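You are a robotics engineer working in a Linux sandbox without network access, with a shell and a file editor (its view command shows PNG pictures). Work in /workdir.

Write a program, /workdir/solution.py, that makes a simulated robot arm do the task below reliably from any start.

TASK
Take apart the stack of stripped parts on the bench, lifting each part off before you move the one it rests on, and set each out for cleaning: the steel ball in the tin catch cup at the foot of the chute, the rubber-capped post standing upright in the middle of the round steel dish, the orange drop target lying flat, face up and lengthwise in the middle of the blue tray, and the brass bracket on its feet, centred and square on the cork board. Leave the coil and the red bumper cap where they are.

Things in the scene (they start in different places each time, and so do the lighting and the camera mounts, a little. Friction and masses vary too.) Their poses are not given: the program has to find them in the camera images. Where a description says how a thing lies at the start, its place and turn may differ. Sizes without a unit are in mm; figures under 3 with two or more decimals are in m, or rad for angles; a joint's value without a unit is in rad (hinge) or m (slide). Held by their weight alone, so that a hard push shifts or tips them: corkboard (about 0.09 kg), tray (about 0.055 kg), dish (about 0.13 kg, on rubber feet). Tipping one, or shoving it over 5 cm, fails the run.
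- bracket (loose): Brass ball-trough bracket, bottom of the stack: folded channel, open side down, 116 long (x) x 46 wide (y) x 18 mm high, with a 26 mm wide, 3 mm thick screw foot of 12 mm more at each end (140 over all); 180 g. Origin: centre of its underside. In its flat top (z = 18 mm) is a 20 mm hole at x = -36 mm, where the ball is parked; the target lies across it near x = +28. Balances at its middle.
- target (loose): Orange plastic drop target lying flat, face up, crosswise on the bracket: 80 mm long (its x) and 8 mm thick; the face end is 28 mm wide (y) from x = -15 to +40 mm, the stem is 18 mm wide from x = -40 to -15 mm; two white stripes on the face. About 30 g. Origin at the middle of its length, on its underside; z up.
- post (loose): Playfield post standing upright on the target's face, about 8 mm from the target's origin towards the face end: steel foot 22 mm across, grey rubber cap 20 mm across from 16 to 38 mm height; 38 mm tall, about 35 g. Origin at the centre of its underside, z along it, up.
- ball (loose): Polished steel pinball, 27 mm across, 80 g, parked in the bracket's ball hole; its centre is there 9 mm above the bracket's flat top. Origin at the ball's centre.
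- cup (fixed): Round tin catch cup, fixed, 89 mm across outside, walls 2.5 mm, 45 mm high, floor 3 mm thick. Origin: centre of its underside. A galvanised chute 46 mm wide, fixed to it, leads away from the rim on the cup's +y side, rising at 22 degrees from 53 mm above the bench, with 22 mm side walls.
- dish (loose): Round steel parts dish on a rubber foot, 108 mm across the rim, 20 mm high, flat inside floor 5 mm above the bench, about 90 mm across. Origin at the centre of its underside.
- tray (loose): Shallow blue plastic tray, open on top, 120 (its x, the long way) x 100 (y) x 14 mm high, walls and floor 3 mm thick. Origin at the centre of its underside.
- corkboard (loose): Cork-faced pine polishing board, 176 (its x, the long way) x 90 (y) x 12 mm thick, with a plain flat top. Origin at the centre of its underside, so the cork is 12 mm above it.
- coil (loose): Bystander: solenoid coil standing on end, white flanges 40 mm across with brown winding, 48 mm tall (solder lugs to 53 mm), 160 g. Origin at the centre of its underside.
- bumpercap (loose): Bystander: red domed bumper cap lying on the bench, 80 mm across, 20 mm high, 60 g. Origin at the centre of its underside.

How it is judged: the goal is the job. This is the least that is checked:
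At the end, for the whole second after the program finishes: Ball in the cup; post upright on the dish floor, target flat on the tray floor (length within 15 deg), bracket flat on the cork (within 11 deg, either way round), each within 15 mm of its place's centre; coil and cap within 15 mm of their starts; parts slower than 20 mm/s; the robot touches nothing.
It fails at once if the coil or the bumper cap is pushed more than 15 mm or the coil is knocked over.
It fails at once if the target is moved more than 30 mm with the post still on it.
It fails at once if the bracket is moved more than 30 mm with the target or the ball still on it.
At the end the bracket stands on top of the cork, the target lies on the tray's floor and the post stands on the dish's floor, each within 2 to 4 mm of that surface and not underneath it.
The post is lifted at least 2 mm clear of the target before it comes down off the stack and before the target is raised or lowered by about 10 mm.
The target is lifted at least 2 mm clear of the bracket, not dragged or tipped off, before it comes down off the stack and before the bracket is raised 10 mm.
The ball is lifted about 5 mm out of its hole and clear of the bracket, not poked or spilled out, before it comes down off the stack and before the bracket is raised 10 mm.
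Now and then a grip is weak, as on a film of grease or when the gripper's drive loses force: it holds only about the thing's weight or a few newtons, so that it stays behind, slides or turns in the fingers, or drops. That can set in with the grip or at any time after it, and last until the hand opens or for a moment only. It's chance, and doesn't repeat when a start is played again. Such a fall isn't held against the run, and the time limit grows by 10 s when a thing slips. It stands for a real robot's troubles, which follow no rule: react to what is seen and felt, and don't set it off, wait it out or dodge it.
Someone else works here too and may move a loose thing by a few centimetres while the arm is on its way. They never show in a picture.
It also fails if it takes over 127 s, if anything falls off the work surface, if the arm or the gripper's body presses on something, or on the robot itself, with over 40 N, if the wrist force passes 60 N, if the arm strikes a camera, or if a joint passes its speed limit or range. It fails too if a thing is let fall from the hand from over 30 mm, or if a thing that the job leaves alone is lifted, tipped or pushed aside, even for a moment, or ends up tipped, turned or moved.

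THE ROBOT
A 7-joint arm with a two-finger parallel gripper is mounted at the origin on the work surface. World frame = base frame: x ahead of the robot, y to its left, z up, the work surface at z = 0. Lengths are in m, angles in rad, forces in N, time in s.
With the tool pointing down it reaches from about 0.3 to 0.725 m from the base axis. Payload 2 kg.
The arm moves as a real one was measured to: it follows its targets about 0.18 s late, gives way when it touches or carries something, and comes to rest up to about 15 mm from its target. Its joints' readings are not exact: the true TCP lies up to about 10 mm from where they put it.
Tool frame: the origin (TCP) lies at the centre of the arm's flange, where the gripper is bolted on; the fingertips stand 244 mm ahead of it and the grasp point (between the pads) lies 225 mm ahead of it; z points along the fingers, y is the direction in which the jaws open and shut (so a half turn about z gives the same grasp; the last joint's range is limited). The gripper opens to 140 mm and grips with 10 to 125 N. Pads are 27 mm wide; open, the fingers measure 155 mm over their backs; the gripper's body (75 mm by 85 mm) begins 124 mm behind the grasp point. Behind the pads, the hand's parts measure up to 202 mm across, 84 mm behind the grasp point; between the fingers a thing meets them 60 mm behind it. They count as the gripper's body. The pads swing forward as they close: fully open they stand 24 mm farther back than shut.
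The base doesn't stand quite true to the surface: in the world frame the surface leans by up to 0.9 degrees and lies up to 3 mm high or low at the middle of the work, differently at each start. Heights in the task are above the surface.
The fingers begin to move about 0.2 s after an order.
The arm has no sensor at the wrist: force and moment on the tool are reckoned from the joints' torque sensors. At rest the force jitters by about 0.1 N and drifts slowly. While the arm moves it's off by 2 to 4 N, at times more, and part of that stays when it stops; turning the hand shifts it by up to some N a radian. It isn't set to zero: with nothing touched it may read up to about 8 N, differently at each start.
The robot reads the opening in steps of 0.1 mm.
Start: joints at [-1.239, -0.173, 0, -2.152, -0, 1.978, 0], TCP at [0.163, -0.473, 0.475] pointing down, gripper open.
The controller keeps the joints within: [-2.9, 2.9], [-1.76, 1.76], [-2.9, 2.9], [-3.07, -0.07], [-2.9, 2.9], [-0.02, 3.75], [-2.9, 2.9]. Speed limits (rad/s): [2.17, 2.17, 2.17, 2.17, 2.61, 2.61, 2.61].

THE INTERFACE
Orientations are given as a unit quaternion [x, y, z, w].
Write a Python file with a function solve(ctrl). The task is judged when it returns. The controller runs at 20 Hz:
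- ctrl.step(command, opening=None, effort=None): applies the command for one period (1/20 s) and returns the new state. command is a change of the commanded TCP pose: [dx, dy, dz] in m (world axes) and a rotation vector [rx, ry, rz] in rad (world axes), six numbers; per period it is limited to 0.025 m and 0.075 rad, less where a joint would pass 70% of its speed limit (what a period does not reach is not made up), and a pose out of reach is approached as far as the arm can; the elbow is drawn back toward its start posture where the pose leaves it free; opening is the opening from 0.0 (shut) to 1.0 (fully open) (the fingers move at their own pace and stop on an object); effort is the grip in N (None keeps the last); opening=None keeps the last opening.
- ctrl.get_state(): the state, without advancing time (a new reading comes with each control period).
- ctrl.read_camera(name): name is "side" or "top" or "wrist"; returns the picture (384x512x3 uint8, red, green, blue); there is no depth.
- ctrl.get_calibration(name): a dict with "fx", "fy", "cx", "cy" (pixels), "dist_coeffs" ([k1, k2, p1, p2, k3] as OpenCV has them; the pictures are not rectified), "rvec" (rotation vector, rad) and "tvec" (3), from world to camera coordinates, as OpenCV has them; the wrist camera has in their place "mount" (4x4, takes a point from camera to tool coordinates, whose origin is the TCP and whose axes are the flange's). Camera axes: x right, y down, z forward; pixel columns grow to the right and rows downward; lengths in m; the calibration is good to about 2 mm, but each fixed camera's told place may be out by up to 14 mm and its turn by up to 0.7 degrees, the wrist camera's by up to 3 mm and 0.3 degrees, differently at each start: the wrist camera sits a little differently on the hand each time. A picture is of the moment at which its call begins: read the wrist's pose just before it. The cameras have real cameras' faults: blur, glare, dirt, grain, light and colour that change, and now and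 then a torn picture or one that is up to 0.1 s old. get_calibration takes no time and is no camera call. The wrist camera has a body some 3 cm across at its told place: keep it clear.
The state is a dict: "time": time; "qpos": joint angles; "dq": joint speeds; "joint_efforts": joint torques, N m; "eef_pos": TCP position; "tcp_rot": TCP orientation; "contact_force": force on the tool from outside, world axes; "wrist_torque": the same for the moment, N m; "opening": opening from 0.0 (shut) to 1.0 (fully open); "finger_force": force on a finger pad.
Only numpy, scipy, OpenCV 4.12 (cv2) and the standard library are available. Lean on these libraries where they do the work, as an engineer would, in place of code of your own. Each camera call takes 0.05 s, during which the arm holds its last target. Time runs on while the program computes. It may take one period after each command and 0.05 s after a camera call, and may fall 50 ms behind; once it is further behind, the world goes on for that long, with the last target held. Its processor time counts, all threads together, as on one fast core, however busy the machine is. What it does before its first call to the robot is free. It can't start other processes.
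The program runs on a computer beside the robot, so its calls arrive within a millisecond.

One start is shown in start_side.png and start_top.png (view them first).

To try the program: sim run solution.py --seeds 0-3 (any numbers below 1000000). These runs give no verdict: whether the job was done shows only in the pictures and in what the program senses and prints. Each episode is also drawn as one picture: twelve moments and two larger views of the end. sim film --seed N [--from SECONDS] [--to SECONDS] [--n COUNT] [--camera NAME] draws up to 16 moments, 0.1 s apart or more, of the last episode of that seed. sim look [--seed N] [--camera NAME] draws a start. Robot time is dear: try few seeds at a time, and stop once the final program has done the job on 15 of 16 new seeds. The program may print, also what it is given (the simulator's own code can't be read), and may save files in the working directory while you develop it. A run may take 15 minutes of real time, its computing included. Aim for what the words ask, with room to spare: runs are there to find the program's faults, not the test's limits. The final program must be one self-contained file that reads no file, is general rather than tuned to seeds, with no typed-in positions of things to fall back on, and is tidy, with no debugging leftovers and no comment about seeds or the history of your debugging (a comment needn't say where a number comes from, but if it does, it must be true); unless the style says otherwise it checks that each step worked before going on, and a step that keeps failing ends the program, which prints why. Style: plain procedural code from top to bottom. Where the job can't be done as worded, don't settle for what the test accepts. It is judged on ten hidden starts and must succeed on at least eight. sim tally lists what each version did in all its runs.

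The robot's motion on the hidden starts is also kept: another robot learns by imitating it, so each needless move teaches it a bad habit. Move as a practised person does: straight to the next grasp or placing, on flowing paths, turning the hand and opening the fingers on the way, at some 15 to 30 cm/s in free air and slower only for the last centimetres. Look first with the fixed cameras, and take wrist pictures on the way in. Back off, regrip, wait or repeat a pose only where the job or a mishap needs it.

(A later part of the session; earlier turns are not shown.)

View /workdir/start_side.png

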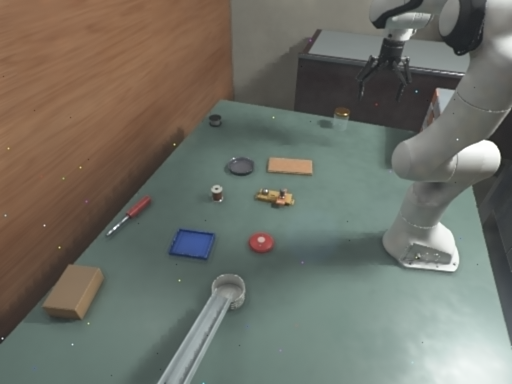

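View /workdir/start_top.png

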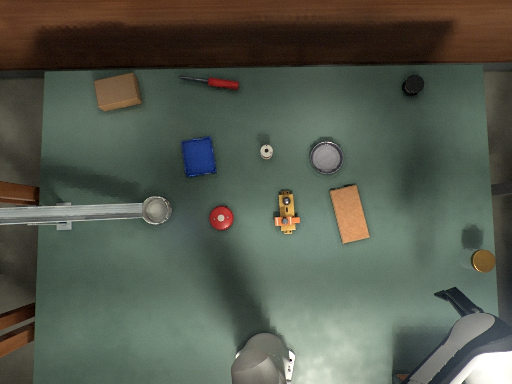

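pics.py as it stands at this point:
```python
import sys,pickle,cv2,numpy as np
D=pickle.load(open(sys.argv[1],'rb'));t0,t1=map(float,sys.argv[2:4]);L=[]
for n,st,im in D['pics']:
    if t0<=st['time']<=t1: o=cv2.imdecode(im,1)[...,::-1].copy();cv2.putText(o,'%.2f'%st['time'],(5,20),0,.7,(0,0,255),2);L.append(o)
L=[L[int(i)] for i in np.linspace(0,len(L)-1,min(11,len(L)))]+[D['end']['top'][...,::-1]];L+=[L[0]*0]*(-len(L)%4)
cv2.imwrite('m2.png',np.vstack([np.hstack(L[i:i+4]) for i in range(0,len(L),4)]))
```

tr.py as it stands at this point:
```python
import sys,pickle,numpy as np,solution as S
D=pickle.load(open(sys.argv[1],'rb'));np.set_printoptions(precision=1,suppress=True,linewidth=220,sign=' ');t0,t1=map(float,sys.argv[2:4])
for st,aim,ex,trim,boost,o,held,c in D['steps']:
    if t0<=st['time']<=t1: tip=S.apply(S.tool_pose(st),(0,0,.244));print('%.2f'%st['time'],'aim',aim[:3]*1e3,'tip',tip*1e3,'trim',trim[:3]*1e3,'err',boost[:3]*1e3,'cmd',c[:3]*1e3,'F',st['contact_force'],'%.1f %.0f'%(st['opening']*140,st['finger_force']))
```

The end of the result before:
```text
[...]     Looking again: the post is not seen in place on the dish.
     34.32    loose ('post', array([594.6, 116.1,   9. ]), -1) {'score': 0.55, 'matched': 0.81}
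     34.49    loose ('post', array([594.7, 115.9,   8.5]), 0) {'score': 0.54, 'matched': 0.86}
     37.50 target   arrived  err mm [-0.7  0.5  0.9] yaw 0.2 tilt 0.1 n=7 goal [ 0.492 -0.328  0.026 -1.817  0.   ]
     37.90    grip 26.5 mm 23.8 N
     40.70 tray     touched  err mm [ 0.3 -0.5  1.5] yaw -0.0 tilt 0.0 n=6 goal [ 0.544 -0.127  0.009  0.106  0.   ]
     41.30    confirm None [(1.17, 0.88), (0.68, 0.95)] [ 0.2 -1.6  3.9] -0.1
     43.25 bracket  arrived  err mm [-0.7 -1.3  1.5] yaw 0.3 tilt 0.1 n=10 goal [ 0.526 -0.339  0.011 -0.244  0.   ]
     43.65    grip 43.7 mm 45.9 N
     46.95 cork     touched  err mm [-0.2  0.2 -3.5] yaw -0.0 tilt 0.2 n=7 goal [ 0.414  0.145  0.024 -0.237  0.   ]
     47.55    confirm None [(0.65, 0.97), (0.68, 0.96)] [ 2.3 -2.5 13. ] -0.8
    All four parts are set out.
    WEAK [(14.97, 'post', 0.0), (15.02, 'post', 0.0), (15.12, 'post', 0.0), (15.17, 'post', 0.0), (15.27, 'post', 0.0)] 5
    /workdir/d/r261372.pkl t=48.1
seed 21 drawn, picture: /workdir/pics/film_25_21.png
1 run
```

```bash
cd /workdir && python3 pics.py d/r261372.pkl 27 34.5; python3 tr.py d/r261372.pkl 30.2 31.8; sim film --seed 21 --from 27.8 --to 32.3 --n 12 --camera side
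```

View /workdir/m2.png

```text
30.22 aim [ 594.8  113.2   70.2] tip [ 591.7  113.2   73.8] trim [-0.7  0.   1.3] err [ 3.  -0.3 -1.4] cmd [-3.6 14.4 -5. ] F [-1.5  1.4 -0.2] 17.1 31
30.27 aim [ 595.1  113.4   69. ] tip [ 592.4  114.7   72.5] trim [-0.6  0.   1.3] err [ 2.3 -0.1 -1.8] cmd [-9.9 10.  -6.1] F [-1.6  1.1 -0.7] 17.1 31
30.37 aim [ 595.4  113.7   66.3] tip [ 594.   114.9   69. ] trim [-0.6 -0.   1.3] err [ 1.4 -1.6 -0.7] cmd [-6.7 13.1 -6.2] F [-3.6  2.1 -0.1] 17.1 31
30.42 aim [ 595.7  114.    65.1] tip [ 594.   116.2   66.7] trim [-0.6 -0.   1.2] err [ 0.9 -1.5 -0.2] cmd [-3.1 11.3 -4.9] F [-0.8  1.  -0.8] 17.1 31
30.52 aim [ 596.1  114.7   62.3] tip [ 591.4  115.4   62.7] trim [-0.6 -0.1  1.3] err [ 2.5 -2.2  2. ] cmd [-1.6 13.9 -7.9] F [-0.8  0.3 -0.4] 17.1 31
30.57 aim [ 596.1  115.1   60.9] tip [ 590.   116.3   60.9] trim [-0.5 -0.1  1.3] err [ 4.2 -1.3  2.3] cmd [-12.6   9.   -8.7] F [-2.9  0.4 -1. ] 17.1 31
30.67 aim [ 595.7  116.1   57.3] tip [ 589.5  115.5   58.7] trim [-0.5 -0.1  1.3] err [ 6.4 -1.3  2.8] cmd [ -6.8  11.8 -11.2] F [-1.4 -0.6 -0.7] 17.1 31
30.72 aim [ 596.   116.9   55.5] tip [ 589.2  116.5   57.3] trim [-0.4 -0.1  1.3] err [ 6.3 -0.3  1.9] cmd [ 4.8 14.7 -8.6] F [-0.9  1.1  0.2] 17.1 31
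30.82 aim [ 597.1  118.5   50.6] tip [ 590.2  116.5   55. ] trim [-0.3 -0.1  1.4] err [ 6.5 -0.3  1.4] cmd [ -7.4  11.1 -14.8] F [-2.5 -0.3 -0.5] 17.1 31
30.87 aim [ 597.7  119.2   47.5] tip [ 590.8  117.9   53.1] trim [-0.3 -0.1  1.4] err [ 6.2  0.6  0. ] cmd [ -6.6   8.6 -14.9] F [-2.9  1.   1.1] 17.1 31
30.97 aim [ 598.4  120.1   41.1] tip [ 593.1  118.4   48.6] trim [-0.3 -0.1  1.4] err [ 5.1  0.1 -0.7] cmd [ -6.5   7.9 -13.4] F [-0.6  1.9  0.3] 17.1 31
31.02 aim [ 598.7  120.3   38.5] tip [ 593.2  119.7   44.6] trim [-0.2 -0.1  1.3] err [ 4.5  0.6 -1.5] cmd [-2.4  2.2 -4. ] F [-1.7  0.8  1.3] 17.1 31
31.07 aim [ 598.9  120.5   36.2] tip [ 593.5  120.4   40.7] trim [-0.2 -0.1  1.3] err [ 4.8 -0.2 -0.7] cmd [-1.3  1.5 -3.9] F [-1.7  2.7  2.7] 17.1 32
31.12 aim [ 599.   120.5   34.2] tip [ 594.8  120.2   40.5] trim [-0.1 -0.1  1.3] err [ 4.9 -0.6  0.4] cmd [-0.4  0.4 -2. ] F [-2.1  0.9  4. ] 17.1 32
31.17 aim [ 599.1  120.6   32.8] tip [ 595.5  121.    40.3] trim [-0.  -0.1  1.3] err [ 3.8 -0.1 -1.9] cmd [ 0.5 -0.6 -0.6] F [-2.1  1.2  4.9] 17.1 32
31.22 aim [ 599.1  120.6   40.3] tip [ 596.1  121.9   40.2] trim [ 0.1 -0.1  1.3] err [ 3.3 -0.7  0. ] cmd [-8.4 -8.8 16.2] F [-4.6  0.9  7.8] 17.1 32
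31.27 aim [ 599.1  120.6   40.3] tip [ 597.   122.7   40.5] trim [ 0.3 -0.2  1.3] err [ 2.8 -1.5  0.1] cmd [-0.6  0.2  0.9] F [-3.3  0.6  2.7] 17.1 32
31.32 aim [ 599.1  120.6   40.3] tip [ 597.3  123.3   40.7] trim [ 0.4 -0.3  1.3] err [ 2.  -2.3 -0.2] cmd [ 0.2 -0.3  0.2] F [-2.   1.4 -0.6] 17.1 31
31.37 aim [ 599.1  120.6   40.3] tip [ 598.   123.6   40.5] trim [ 0.4 -0.5  1.3] err [ 1.7 -2.9 -0.4] cmd [ 0.3 -0.4  0. ] F [-3.   2.1  0.8] 17.1 31
31.42 aim [ 599.1  120.6   40.3] tip [ 598.6  123.3   40.4] trim [ 0.5 -0.6  1.3] err [ 1.1 -3.1 -0.2] cmd [ 0.1 -0.2 -0. ] F [-2.1  1.1 -0.7] 27.0 0
31.47 aim [ 599.1  120.6   40.3] tip [ 599.3  122.7   40.3] trim [ 0.5 -0.8  1.3] err [ 0.5 -2.8 -0.1] cmd [-0.1 -0.1 -0.1] F [-3.5  0.4 -0.6] 37.2 0
31.52 aim [ 599.1  120.6   42.3] tip [ 600.   121.8   40.3] trim [ 0.5 -0.8  1.3] err [-0.2 -2.1 -0. ] cmd [-1.6  0.6  9.8] F [-2.1  0.6 -0.8] 38.0 0
31.57 aim [ 599.1  120.6   46.3] tip [ 600.4  120.9   40.6] trim [ 0.5 -0.8  1.3] err [-0.8 -1.3  0.7] cmd [-0.8  0.7  5.4] F [-2.9 -1.4 -1.1] 38.0 0
31.62 aim [ 599.1  120.6   52.3] tip [ 600.5  120.3   41.7] trim [ 0.5 -0.8  1.3] err [-1.3 -0.3  2.3] cmd [-0.9  0.9  7.6] F [-1.9 -0.7 -1.7] 38.0 0
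31.67 aim [ 599.1  120.6   60.3] tip [ 600.7  120.1   44.3] trim [ 0.5 -0.8  1.3] err [-1.4  0.3  4.6] cmd [-0.7  0.6  9.7] F [-1.7 -1.  -0.7] 38.0 0
31.72 aim [ 599.1  120.6   68.9] tip [ 600.8  120.2   48.7] trim [ 0.5 -0.8  1.3] err [-1.5  0.4  7.1] cmd [-0.2  0.2  5.6] F [-0.5 -0.1 -1. ] 38.0 0
31.77 aim [ 599.1  120.6   76.6] tip [ 601.1  120.4   54.9] trim [ 0.5 -0.8  1.3] err [-1.7  0.4  9.2] cmd [-0.   0.   2.7] F [-1.9  0.7 -1.4] 38.0 0
picture: /workdir/pics/part_1_21.png
```

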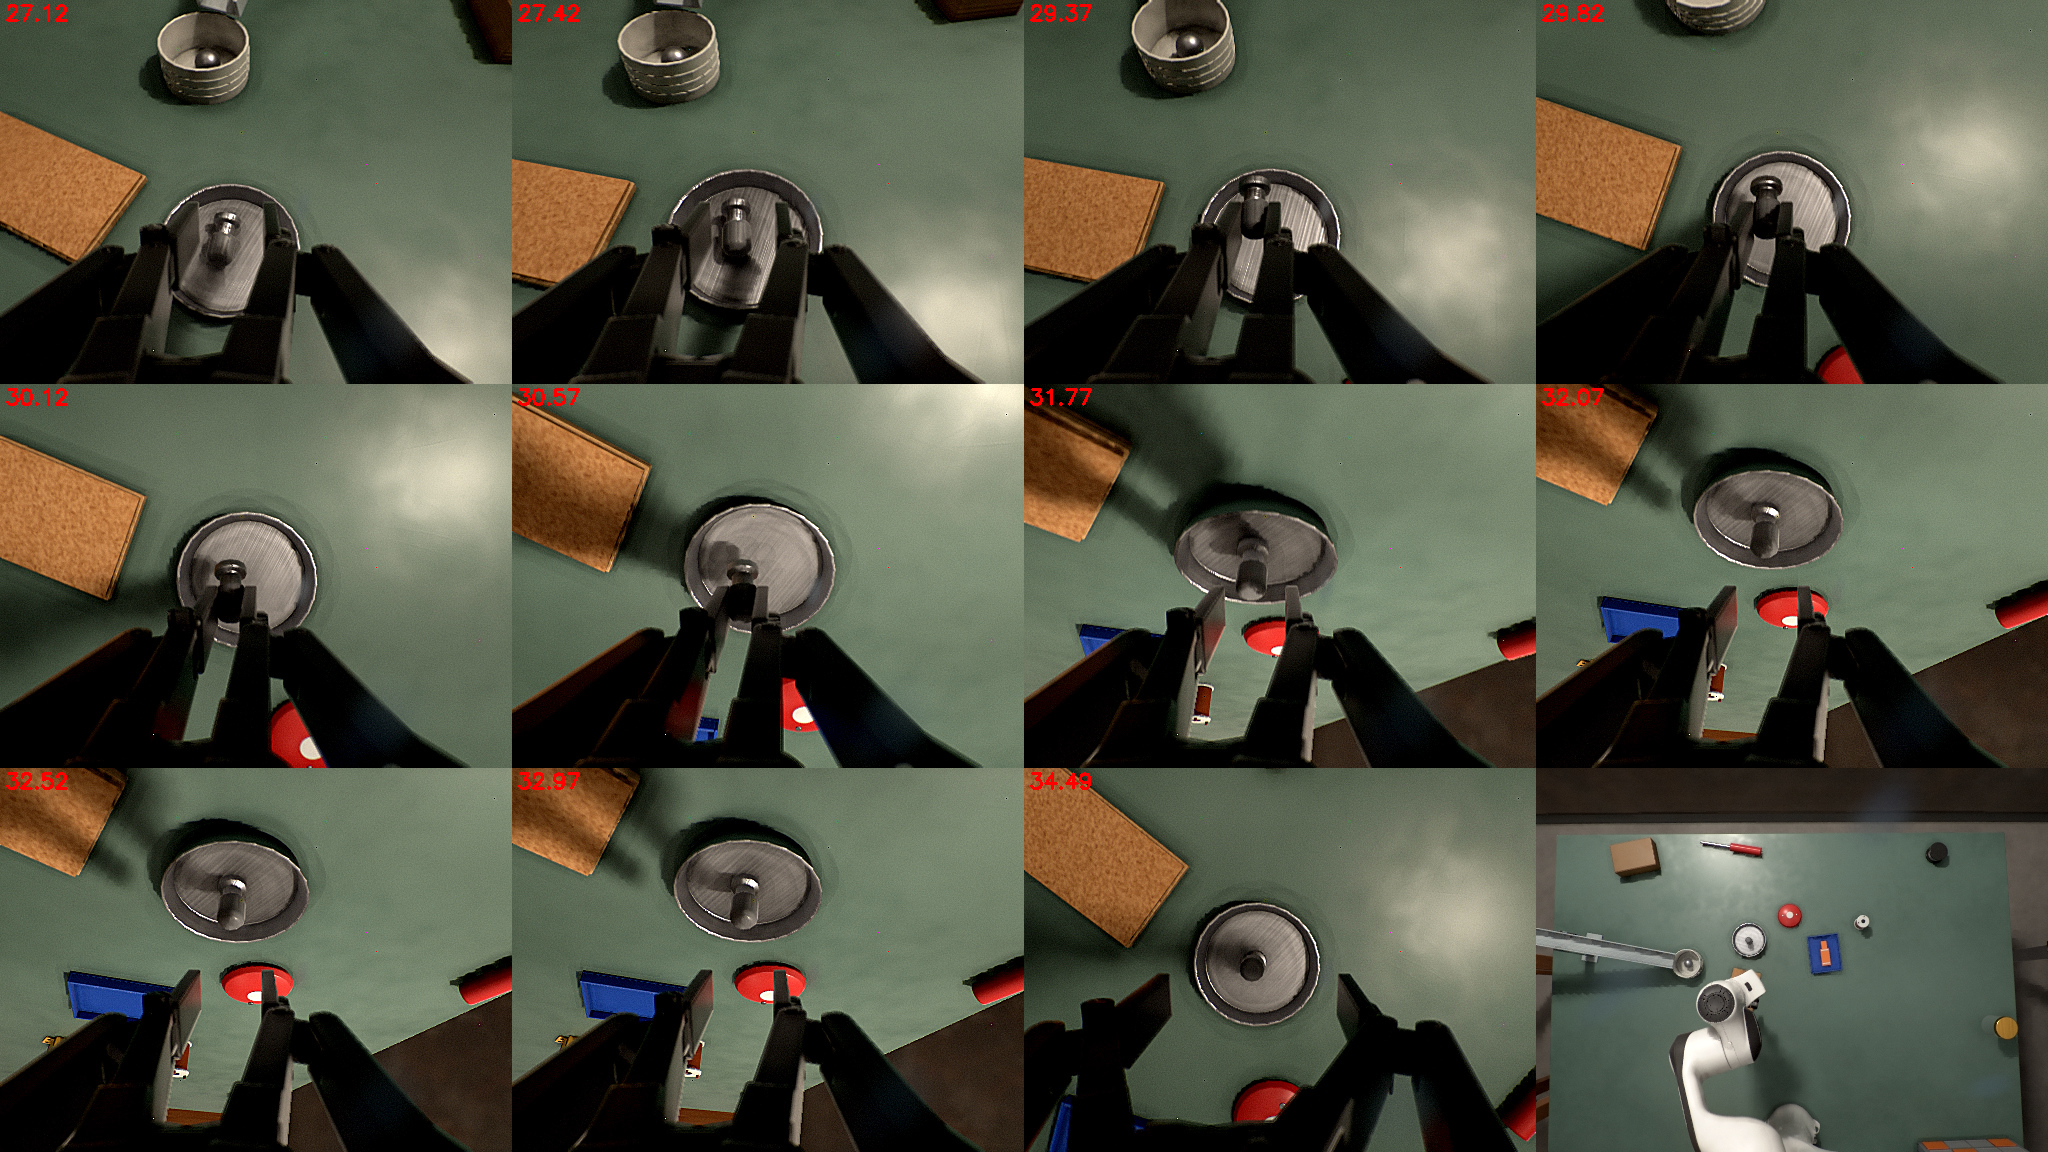

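```bash
cd /workdir && echo '{"drop":"post","after":0.9}' > cfg.json; sim run dev.py --seeds 3 | cut -c1-150; echo '{"drop":"ball","after":1.0}' > cfg.json; sim run dev.py --seeds 6-7 | cut -c1-150; rm cfg.json
```

```text
seed 3: ran (41.41 s, 6.06 s of it while the program computed)
  peaks (forces smoothed over 0.04 s; joint_speed as a share of its limit): {'wrist_N': 9.24, 'joint_speed': 0.54}; upsets: ['dish was moved 25 mm at 
  printed:
    mount [-0.3 -0.3 -1.8] 0.91
      2.66 ball     arrived  err mm [-1.1  0.7  1.5] yaw -0.2 tilt 0.2 n=9 goal [ 0.446 -0.359  0.022 -1.363  0.   ]
      3.06    grip 23.8 mm 31.5 N
      7.46 cup      touched  err mm [ 1.1 -1.2  2.8] yaw -0.2 tilt -0.3 n=6 goal [ 0.454  0.369  0.011 -1.363  0.   ]
     12.76 post     arrived  err mm [ 0.6 -1.3  0.7] yaw 0.2 tilt 0.1 n=7 goal [ 0.415 -0.418  0.039 -0.405  0.   ]
     13.16    grip 18.5 mm 25.2 N
       injected drop at 14.36 [ 0.5   -0.267  0.088 -0.401  0.002]
     14.76 dish     slipped  err mm [-1.8  0.1 30.3] yaw 0.3 tilt -0.0 n=10 goal [ 0.523 -0.232  0.018 -0.405  0.   ]
    Looking again: the post slipped from the fingers.
     15.56    loose ('fallen post', array([ 497.3, -246. ,    3.8]), -157) {'score': 0.34, 'matched': 0.59}
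     15.80    loose None {'score': 0.34, 'matched': 0.53}
     16.08    loose ('fallen post', array([ 499.3, -249.7,    6.1]), -150) {'score': 0.29, 'matched': 0.57}
     16.37    loose None {'score': 0.33, 'matched': 0.71}
     17.87    loose ('fallen post', array([ 498.4, -257.4,    7.9]), -145) {'score': 0.31, 'matched': 0.67}
     18.15    loose None {'score': 0.3, 'matched': 0.55}
     18.43    loose None {'score': 0.32, 'matched': 0.53}
     20.20    loose ('fallen post', array([ 492.5, -259.9,    5.1]), -148) {'score': 0.28, 'matched': 0.68}
     20.46    loose ('fallen post', array([ 492.5, -259.5,    3.5]), -149) {'score': 0.29, 'matched': 0.71}
     22.74 fallen post blocked  err mm [ 2.1 -2.3 13.5] yaw 1.9 tilt -0.1 n=8 goal [ 0.493 -0.252  0.005  0.533  0.   ]
    Looking again: the fallen post could not be reached (blocked).
     23.49    loose ('fallen post', array([ 499.6, -249.9,    4.1]), -150) {'score': 0.26, 'matched': 0.72}
     23.77    loose ('fallen post', array([ 498.9, -250.5,    2.9]), -150) {'score': 0.26, 'matched': 0.71}
     24.82 fallen post blocked  err mm [-0.3 -2.1 13.7] yaw 0.6 tilt 0.0 n=5 goal [ 0.493 -0.253  0.005  0.514  0.   ]
    Looking again: the fallen post could not be reached (blocked).
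     25.57    loose None {'score': 0.3, 'matched': 0.78}
     25.83    loose ('fallen post', array([ 500.1, -250.9,    3.4]), -150) {'score': 0.26, 'matched': 0.78}
     26.08    loose ('fallen post', array([ 497. , -252.6,    3. ]), -150) {'score': 0.26, 'matched': 0.66}
     26.34    loose None {'score': 0.27, 'matched': 0.67}
     27.76    loose None {'score': 0.25, 'matched': 0.48}
     28.02    loose None {'score': 0.27, 'matched': 0.53}
     29.97    loose ('fallen post', array([ 5.020e+02, -2.622e+02,  2.000e-01]), -125) {'score': 0.26, 'matched': 0.68}
     30.23    loose ('fallen post', array([ 4.947e+02, -2.598e+02, -2.000e-01]), -151) {'score': 0.27, 'matched': 0.72}
     30.49    loose ('fallen post', array([ 494.8, -259.8,   -0.8]), -149) {'score': 0.28, 'matched': 0.82}
     32.69 fallen post blocked  err mm [ 4.9 -1.4 17.7] yaw 3.9 tilt -0.1 n=8 goal [ 0.492 -0.254  0.001  0.522  0.   ]
    Looking again: the fallen post could not be reached (blocked).
     33.44    loose ('fallen post', array([ 500.8, -251.7,    1.7]), -151) {'score': 0.29, 'matched': 0.73}
     33.71    loose ('fallen post', array([ 497.7, -253.6,    2.5]), -150) {'score': 0.24, 'matched': 0.63}
     33.97    loose ('fallen post', array([ 507.1, -247.7,    2.7]), -146) {'score': 0.24, 'matched': 0.62}
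     34.24    loose ('fallen post', array([ 500.5, -252.4,    2.8]), -151) {'score': 0.23, 'matched': 0.74}
     34.47    loose None {'score': 0.24, 'matched': 0.48}
     34.73    loose ('fallen post', array([ 500.4, -252.2,    3.1]), -151) {'score': 0.24, 'matched': 0.72}
     34.98    loose ('fallen post', array([ 500.4, -252.2,    3. ]), -150) {'score': 0.24, 'matched': 0.68}
     36.02 fallen post blocked  err mm [-1.4 -2.1 13.7] yaw 0.3 tilt 0.0 n=5 goal [ 0.495 -0.254  0.005  0.493  0.   ]
    Looking again: the fallen post could not be reached (blocked).
     36.77    loose None {'score': 0.28, 'matched': 0.77}
     37.12    loose ('fallen post', array([ 501.7, -252.5,    3.2]), -151) {'score': 0.29, 'matched': 0.75}
     37.45    loose None {'score': 0.28, 'matched': 0.75}
     38.84    loose ('fallen post', array([ 501.5, -257.1,    2.1]), -152) {'score': 0.26, 'matched': 0.82}
     39.11    loose None {'score': 0.27, 'matched': 0.65}
     39.38    loose ('fallen post', array([ 501.4, -256.9,    1.5]), -152) {'score': 0.31, 'matched': 0.81}
     39.64    loose ('fallen post', array([ 501.2, -257. ,    1.4]), -152) {'score': 0.3, 'matched': 0.83}
    Stopped: the fallen post could not be reached (blocked), after 5 tries.
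    WEAK [(14.51, 'post', 0.0), (14.61, 'post', 0.0), (14.66, 'post', 0.0), (14.76, 'post', 0.0)] 4
    /workdir/d/r286555.pkl t=40.0
seed 3 drawn, picture: /workdir/pics/film_26_3.png
1 run
seed 6: ran (34.62 s, 0.57 s of it while the program computed)
  peaks (forces smoothed over 0.04 s; joint_speed as a share of its limit): {'wrist_N': 6.99, 'joint_speed': 0.53}
  printed:
    mount [ 0.1 -1.2 -3.2] 0.92
      2.77 ball     arrived  err mm [ 2.1 -0.5  0.1] yaw -0.3 tilt 0.2 n=9 goal [ 0.487 -0.305  0.026 -1.283  0.   ]
      3.17    grip 23.9 mm 31.6 N
       injected drop at 4.47 [ 0.488 -0.154  0.118 -1.278  0.006]
      4.82 cup      slipped  err mm [  20.5 -410.9  103.8] yaw 0.3 tilt 0.2 n=0 goal [ 0.462  0.351  0.014 -1.283  0.   ]
    Looking again: the ball slipped from the fingers.
      5.87    loose ('ball', array([447.2, -68.7,  22.4]), 1) {'score': 0.69, 'matched': 0.87}
      5.97    loose ('ball', array([444.5, -67.9,  24.2]), -1) {'score': 0.69, 'matched': 0.7}
      7.71 ball     arrived  err mm [ 0.4 -0.6  0.8] yaw 0.1 tilt 0.1 n=8 goal [ 0.453 -0.067  0.019 -0.493  0.   ]
      8.06    grip 23.9 mm 30.8 N
     11.36 cup      touched  err mm [ 0.1 -0.4  6.7] yaw -0.1 tilt -0.1 n=7 goal [ 0.478  0.359  0.014 -1.283  0.   ]
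     15.76 post     arrived  err mm [-0.5 -1.8  0.8] yaw 0.2 tilt 0.0 n=6 goal [ 0.42  -0.291  0.046 -1.645  0.   ]
     16.16    grip 18.5 mm 25.4 N
     18.46 dish     touched  err mm [ 1.2 -1.  -0.7] yaw -0.1 tilt 0.0 n=7 goal [ 0.467 -0.078  0.024 -1.645  0.   ]
     19.06    confirm None [(0.54, 0.9), (0.62, 0.95)] [ 0.9 -4.1  2.6] -6.0
     21.21 target   arrived  err mm [-0.5 -0.1  0.4] yaw 0.1 tilt -0.0 n=9 goal [ 0.422 -0.295  0.024 -1.544  0.   ]
     21.61    grip 27.4 mm 21.7 N
     21.96 tray     slipped  err mm [-201.1  -85.1   31.7] yaw -101.1 tilt 0.1 n=0 goal [ 0.624 -0.209  0.009  0.224  0.   ]
    Looking again: the target slipped from the fingers.
     23.46 target   arrived  err mm [-0.1  0.4  1. ] yaw 0.1 tilt 0.0 n=6 goal [ 0.421 -0.292  0.024 -1.546  0.   ]
     23.86    grip 26.4 mm 25.3 N
     26.46 tray     touched  err mm [ 0.4 -0.5  0.8] yaw -0.2 tilt -0.0 n=5 goal [ 0.631 -0.213  0.008  0.209  0.   ]
     27.06    confirm None [(1.11, 0.95), (0.7, 0.95)] [ 0.3 -1.9  3.2] -0.4
     28.96 bracket  arrived  err mm [-1.4 -0.3  1.4] yaw 0.2 tilt 0.0 n=9 goal [ 0.462 -0.301  0.009 -0.073  0.   ]
     29.36    grip 43.6 mm 46.6 N
     31.96 cork     touched  err mm [-1.3 -0.3 -1.3] yaw 0.1 tilt 0.1 n=5 goal [ 0.635 -0.014  0.021 -0.109  0.   ]
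     32.56    confirm None [(0.61, 0.97), (0.66, 1.0)] [ 0.4 -1.9 13.5] -0.4
    All four parts are set out.
    WEAK [(4.57, 'ball', 0.0), (4.62, 'ball', 0.0), (4.67, 'ball', 0.0), (4.72, 'ball', 0.0), (4.77, 'ball', 0.0), (4.82, 'ball', 0.0)] 12
    /workdir/d/r305321.pkl t=33.3
seed 7: ran (36.54 s, 0.49 s of it while the program computed)
  peaks (forces smoothed over 0.04 s; joint_speed as a share of its limit): {'wrist_N': 8.64, 'joint_speed': 0.56}
  printed:
    mount [ 0.2  0.4 -1.1] 0.94
      4.43 ball     arrived  err mm [ 1.2 -2.1  0.6] yaw -0.1 tilt -0.5 n=10 goal [ 0.676  0.066  0.028 -1.319  0.   ]
      4.83    grip 24.0 mm 30.6 N
       injected drop at 6.13 [ 0.594  0.192  0.118 -1.315  0.004]
      6.48 cup      slipped  err mm [ 68.6 -89.9 101.6] yaw 0.2 tilt -0.1 n=0 goal [ 0.472  0.353  0.016 -1.319  0.   ]
    Looking again: the ball slipped from the fingers.
      7.48    loose ('ball', array([529.1, 284.4,  20.2]), 0) {'score': 1.12, 'matched': 0.84}
      7.58    loose ('ball', array([529.1, 284.4,  20.2]), 0) {'score': 1.1, 'matched': 0.82}
      8.94 ball     arrived  err mm [ 0.9 -0.5  0.6] yaw -0.2 tilt 0.1 n=7 goal [ 0.527  0.287  0.015 -1.315  0.   ]
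      9.34    grip 24.0 mm 31.1 N
     11.44 cup      touched  err mm [0.4 0.5 0.3] yaw -0.0 tilt -0.0 n=8 goal [ 0.483  0.359  0.017 -1.35   0.   ]
     15.24 post     arrived  err mm [ 0.8 -0.4  1.2] yaw 0.2 tilt -0.1 n=6 goal [0.654 0.124 0.05  0.528 0.   ]
     15.64    grip 18.4 mm 25.7 N
     17.79 dish     touched  err mm [ 0.5  0.4 -1.3] yaw 0.1 tilt -0.0 n=11 goal [0.49  0.169 0.029 0.528 0.   ]
     18.39    confirm None [(0.55, 0.72), (0.6, 0.42)] [7.2 1.5 4.4] -62.2
     20.84 target   arrived  err mm [ 1.2 -0.9  1. ] yaw 0.1 tilt 0.0 n=6 goal [0.651 0.125 0.028 0.465 0.   ]
     21.24    grip 26.5 mm 22.6 N
     24.09 tray     touched  err mm [0.  0.1 0.1] yaw 0.2 tilt 0.1 n=8 goal [ 0.431 -0.169  0.006 -0.13   0.   ]
     24.69    confirm None [(1.11, 0.93), (0.75, 0.98)] [ 1.  -1.4  3.3] 0.0
     27.24 bracket  arrived  err mm [ 0.2 -0.4  0.9] yaw -0.2 tilt 0.1 n=9 goal [ 0.658  0.099  0.013 -1.038  0.   ]
     27.64    grip 43.4 mm 47.4 N
     31.94 cork     unseen   err mm [ 0.1  0.6 58.7] yaw -0.0 tilt -0.0 n=0 goal [ 0.414 -0.365  0.026  0.197  0.   ]
     34.04 cork     touched  err mm [ 0.2  0.2 -8.7] yaw 0.1 tilt -0.0 n=3 goal [ 0.41  -0.373  0.026  0.187  0.   ]
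     34.64    confirm None [(0.69, 0.98), (0.65, 0.71)] [ 5.4 -3.4  2.6] 0.1
    All four parts are set out.
    WEAK [(6.23, 'ball', 0.0), (6.33, 'ball', 0.0), (6.38, 'ball', 0.0), (6.48, 'ball', 0.0)] 4
    /workdir/d/r305725.pkl t=35.2
seed 6 drawn, picture: /workdir/pics/film_28_6.png
seed 7 drawn, picture: /workdir/pics/film_28_7.png
2 run
```

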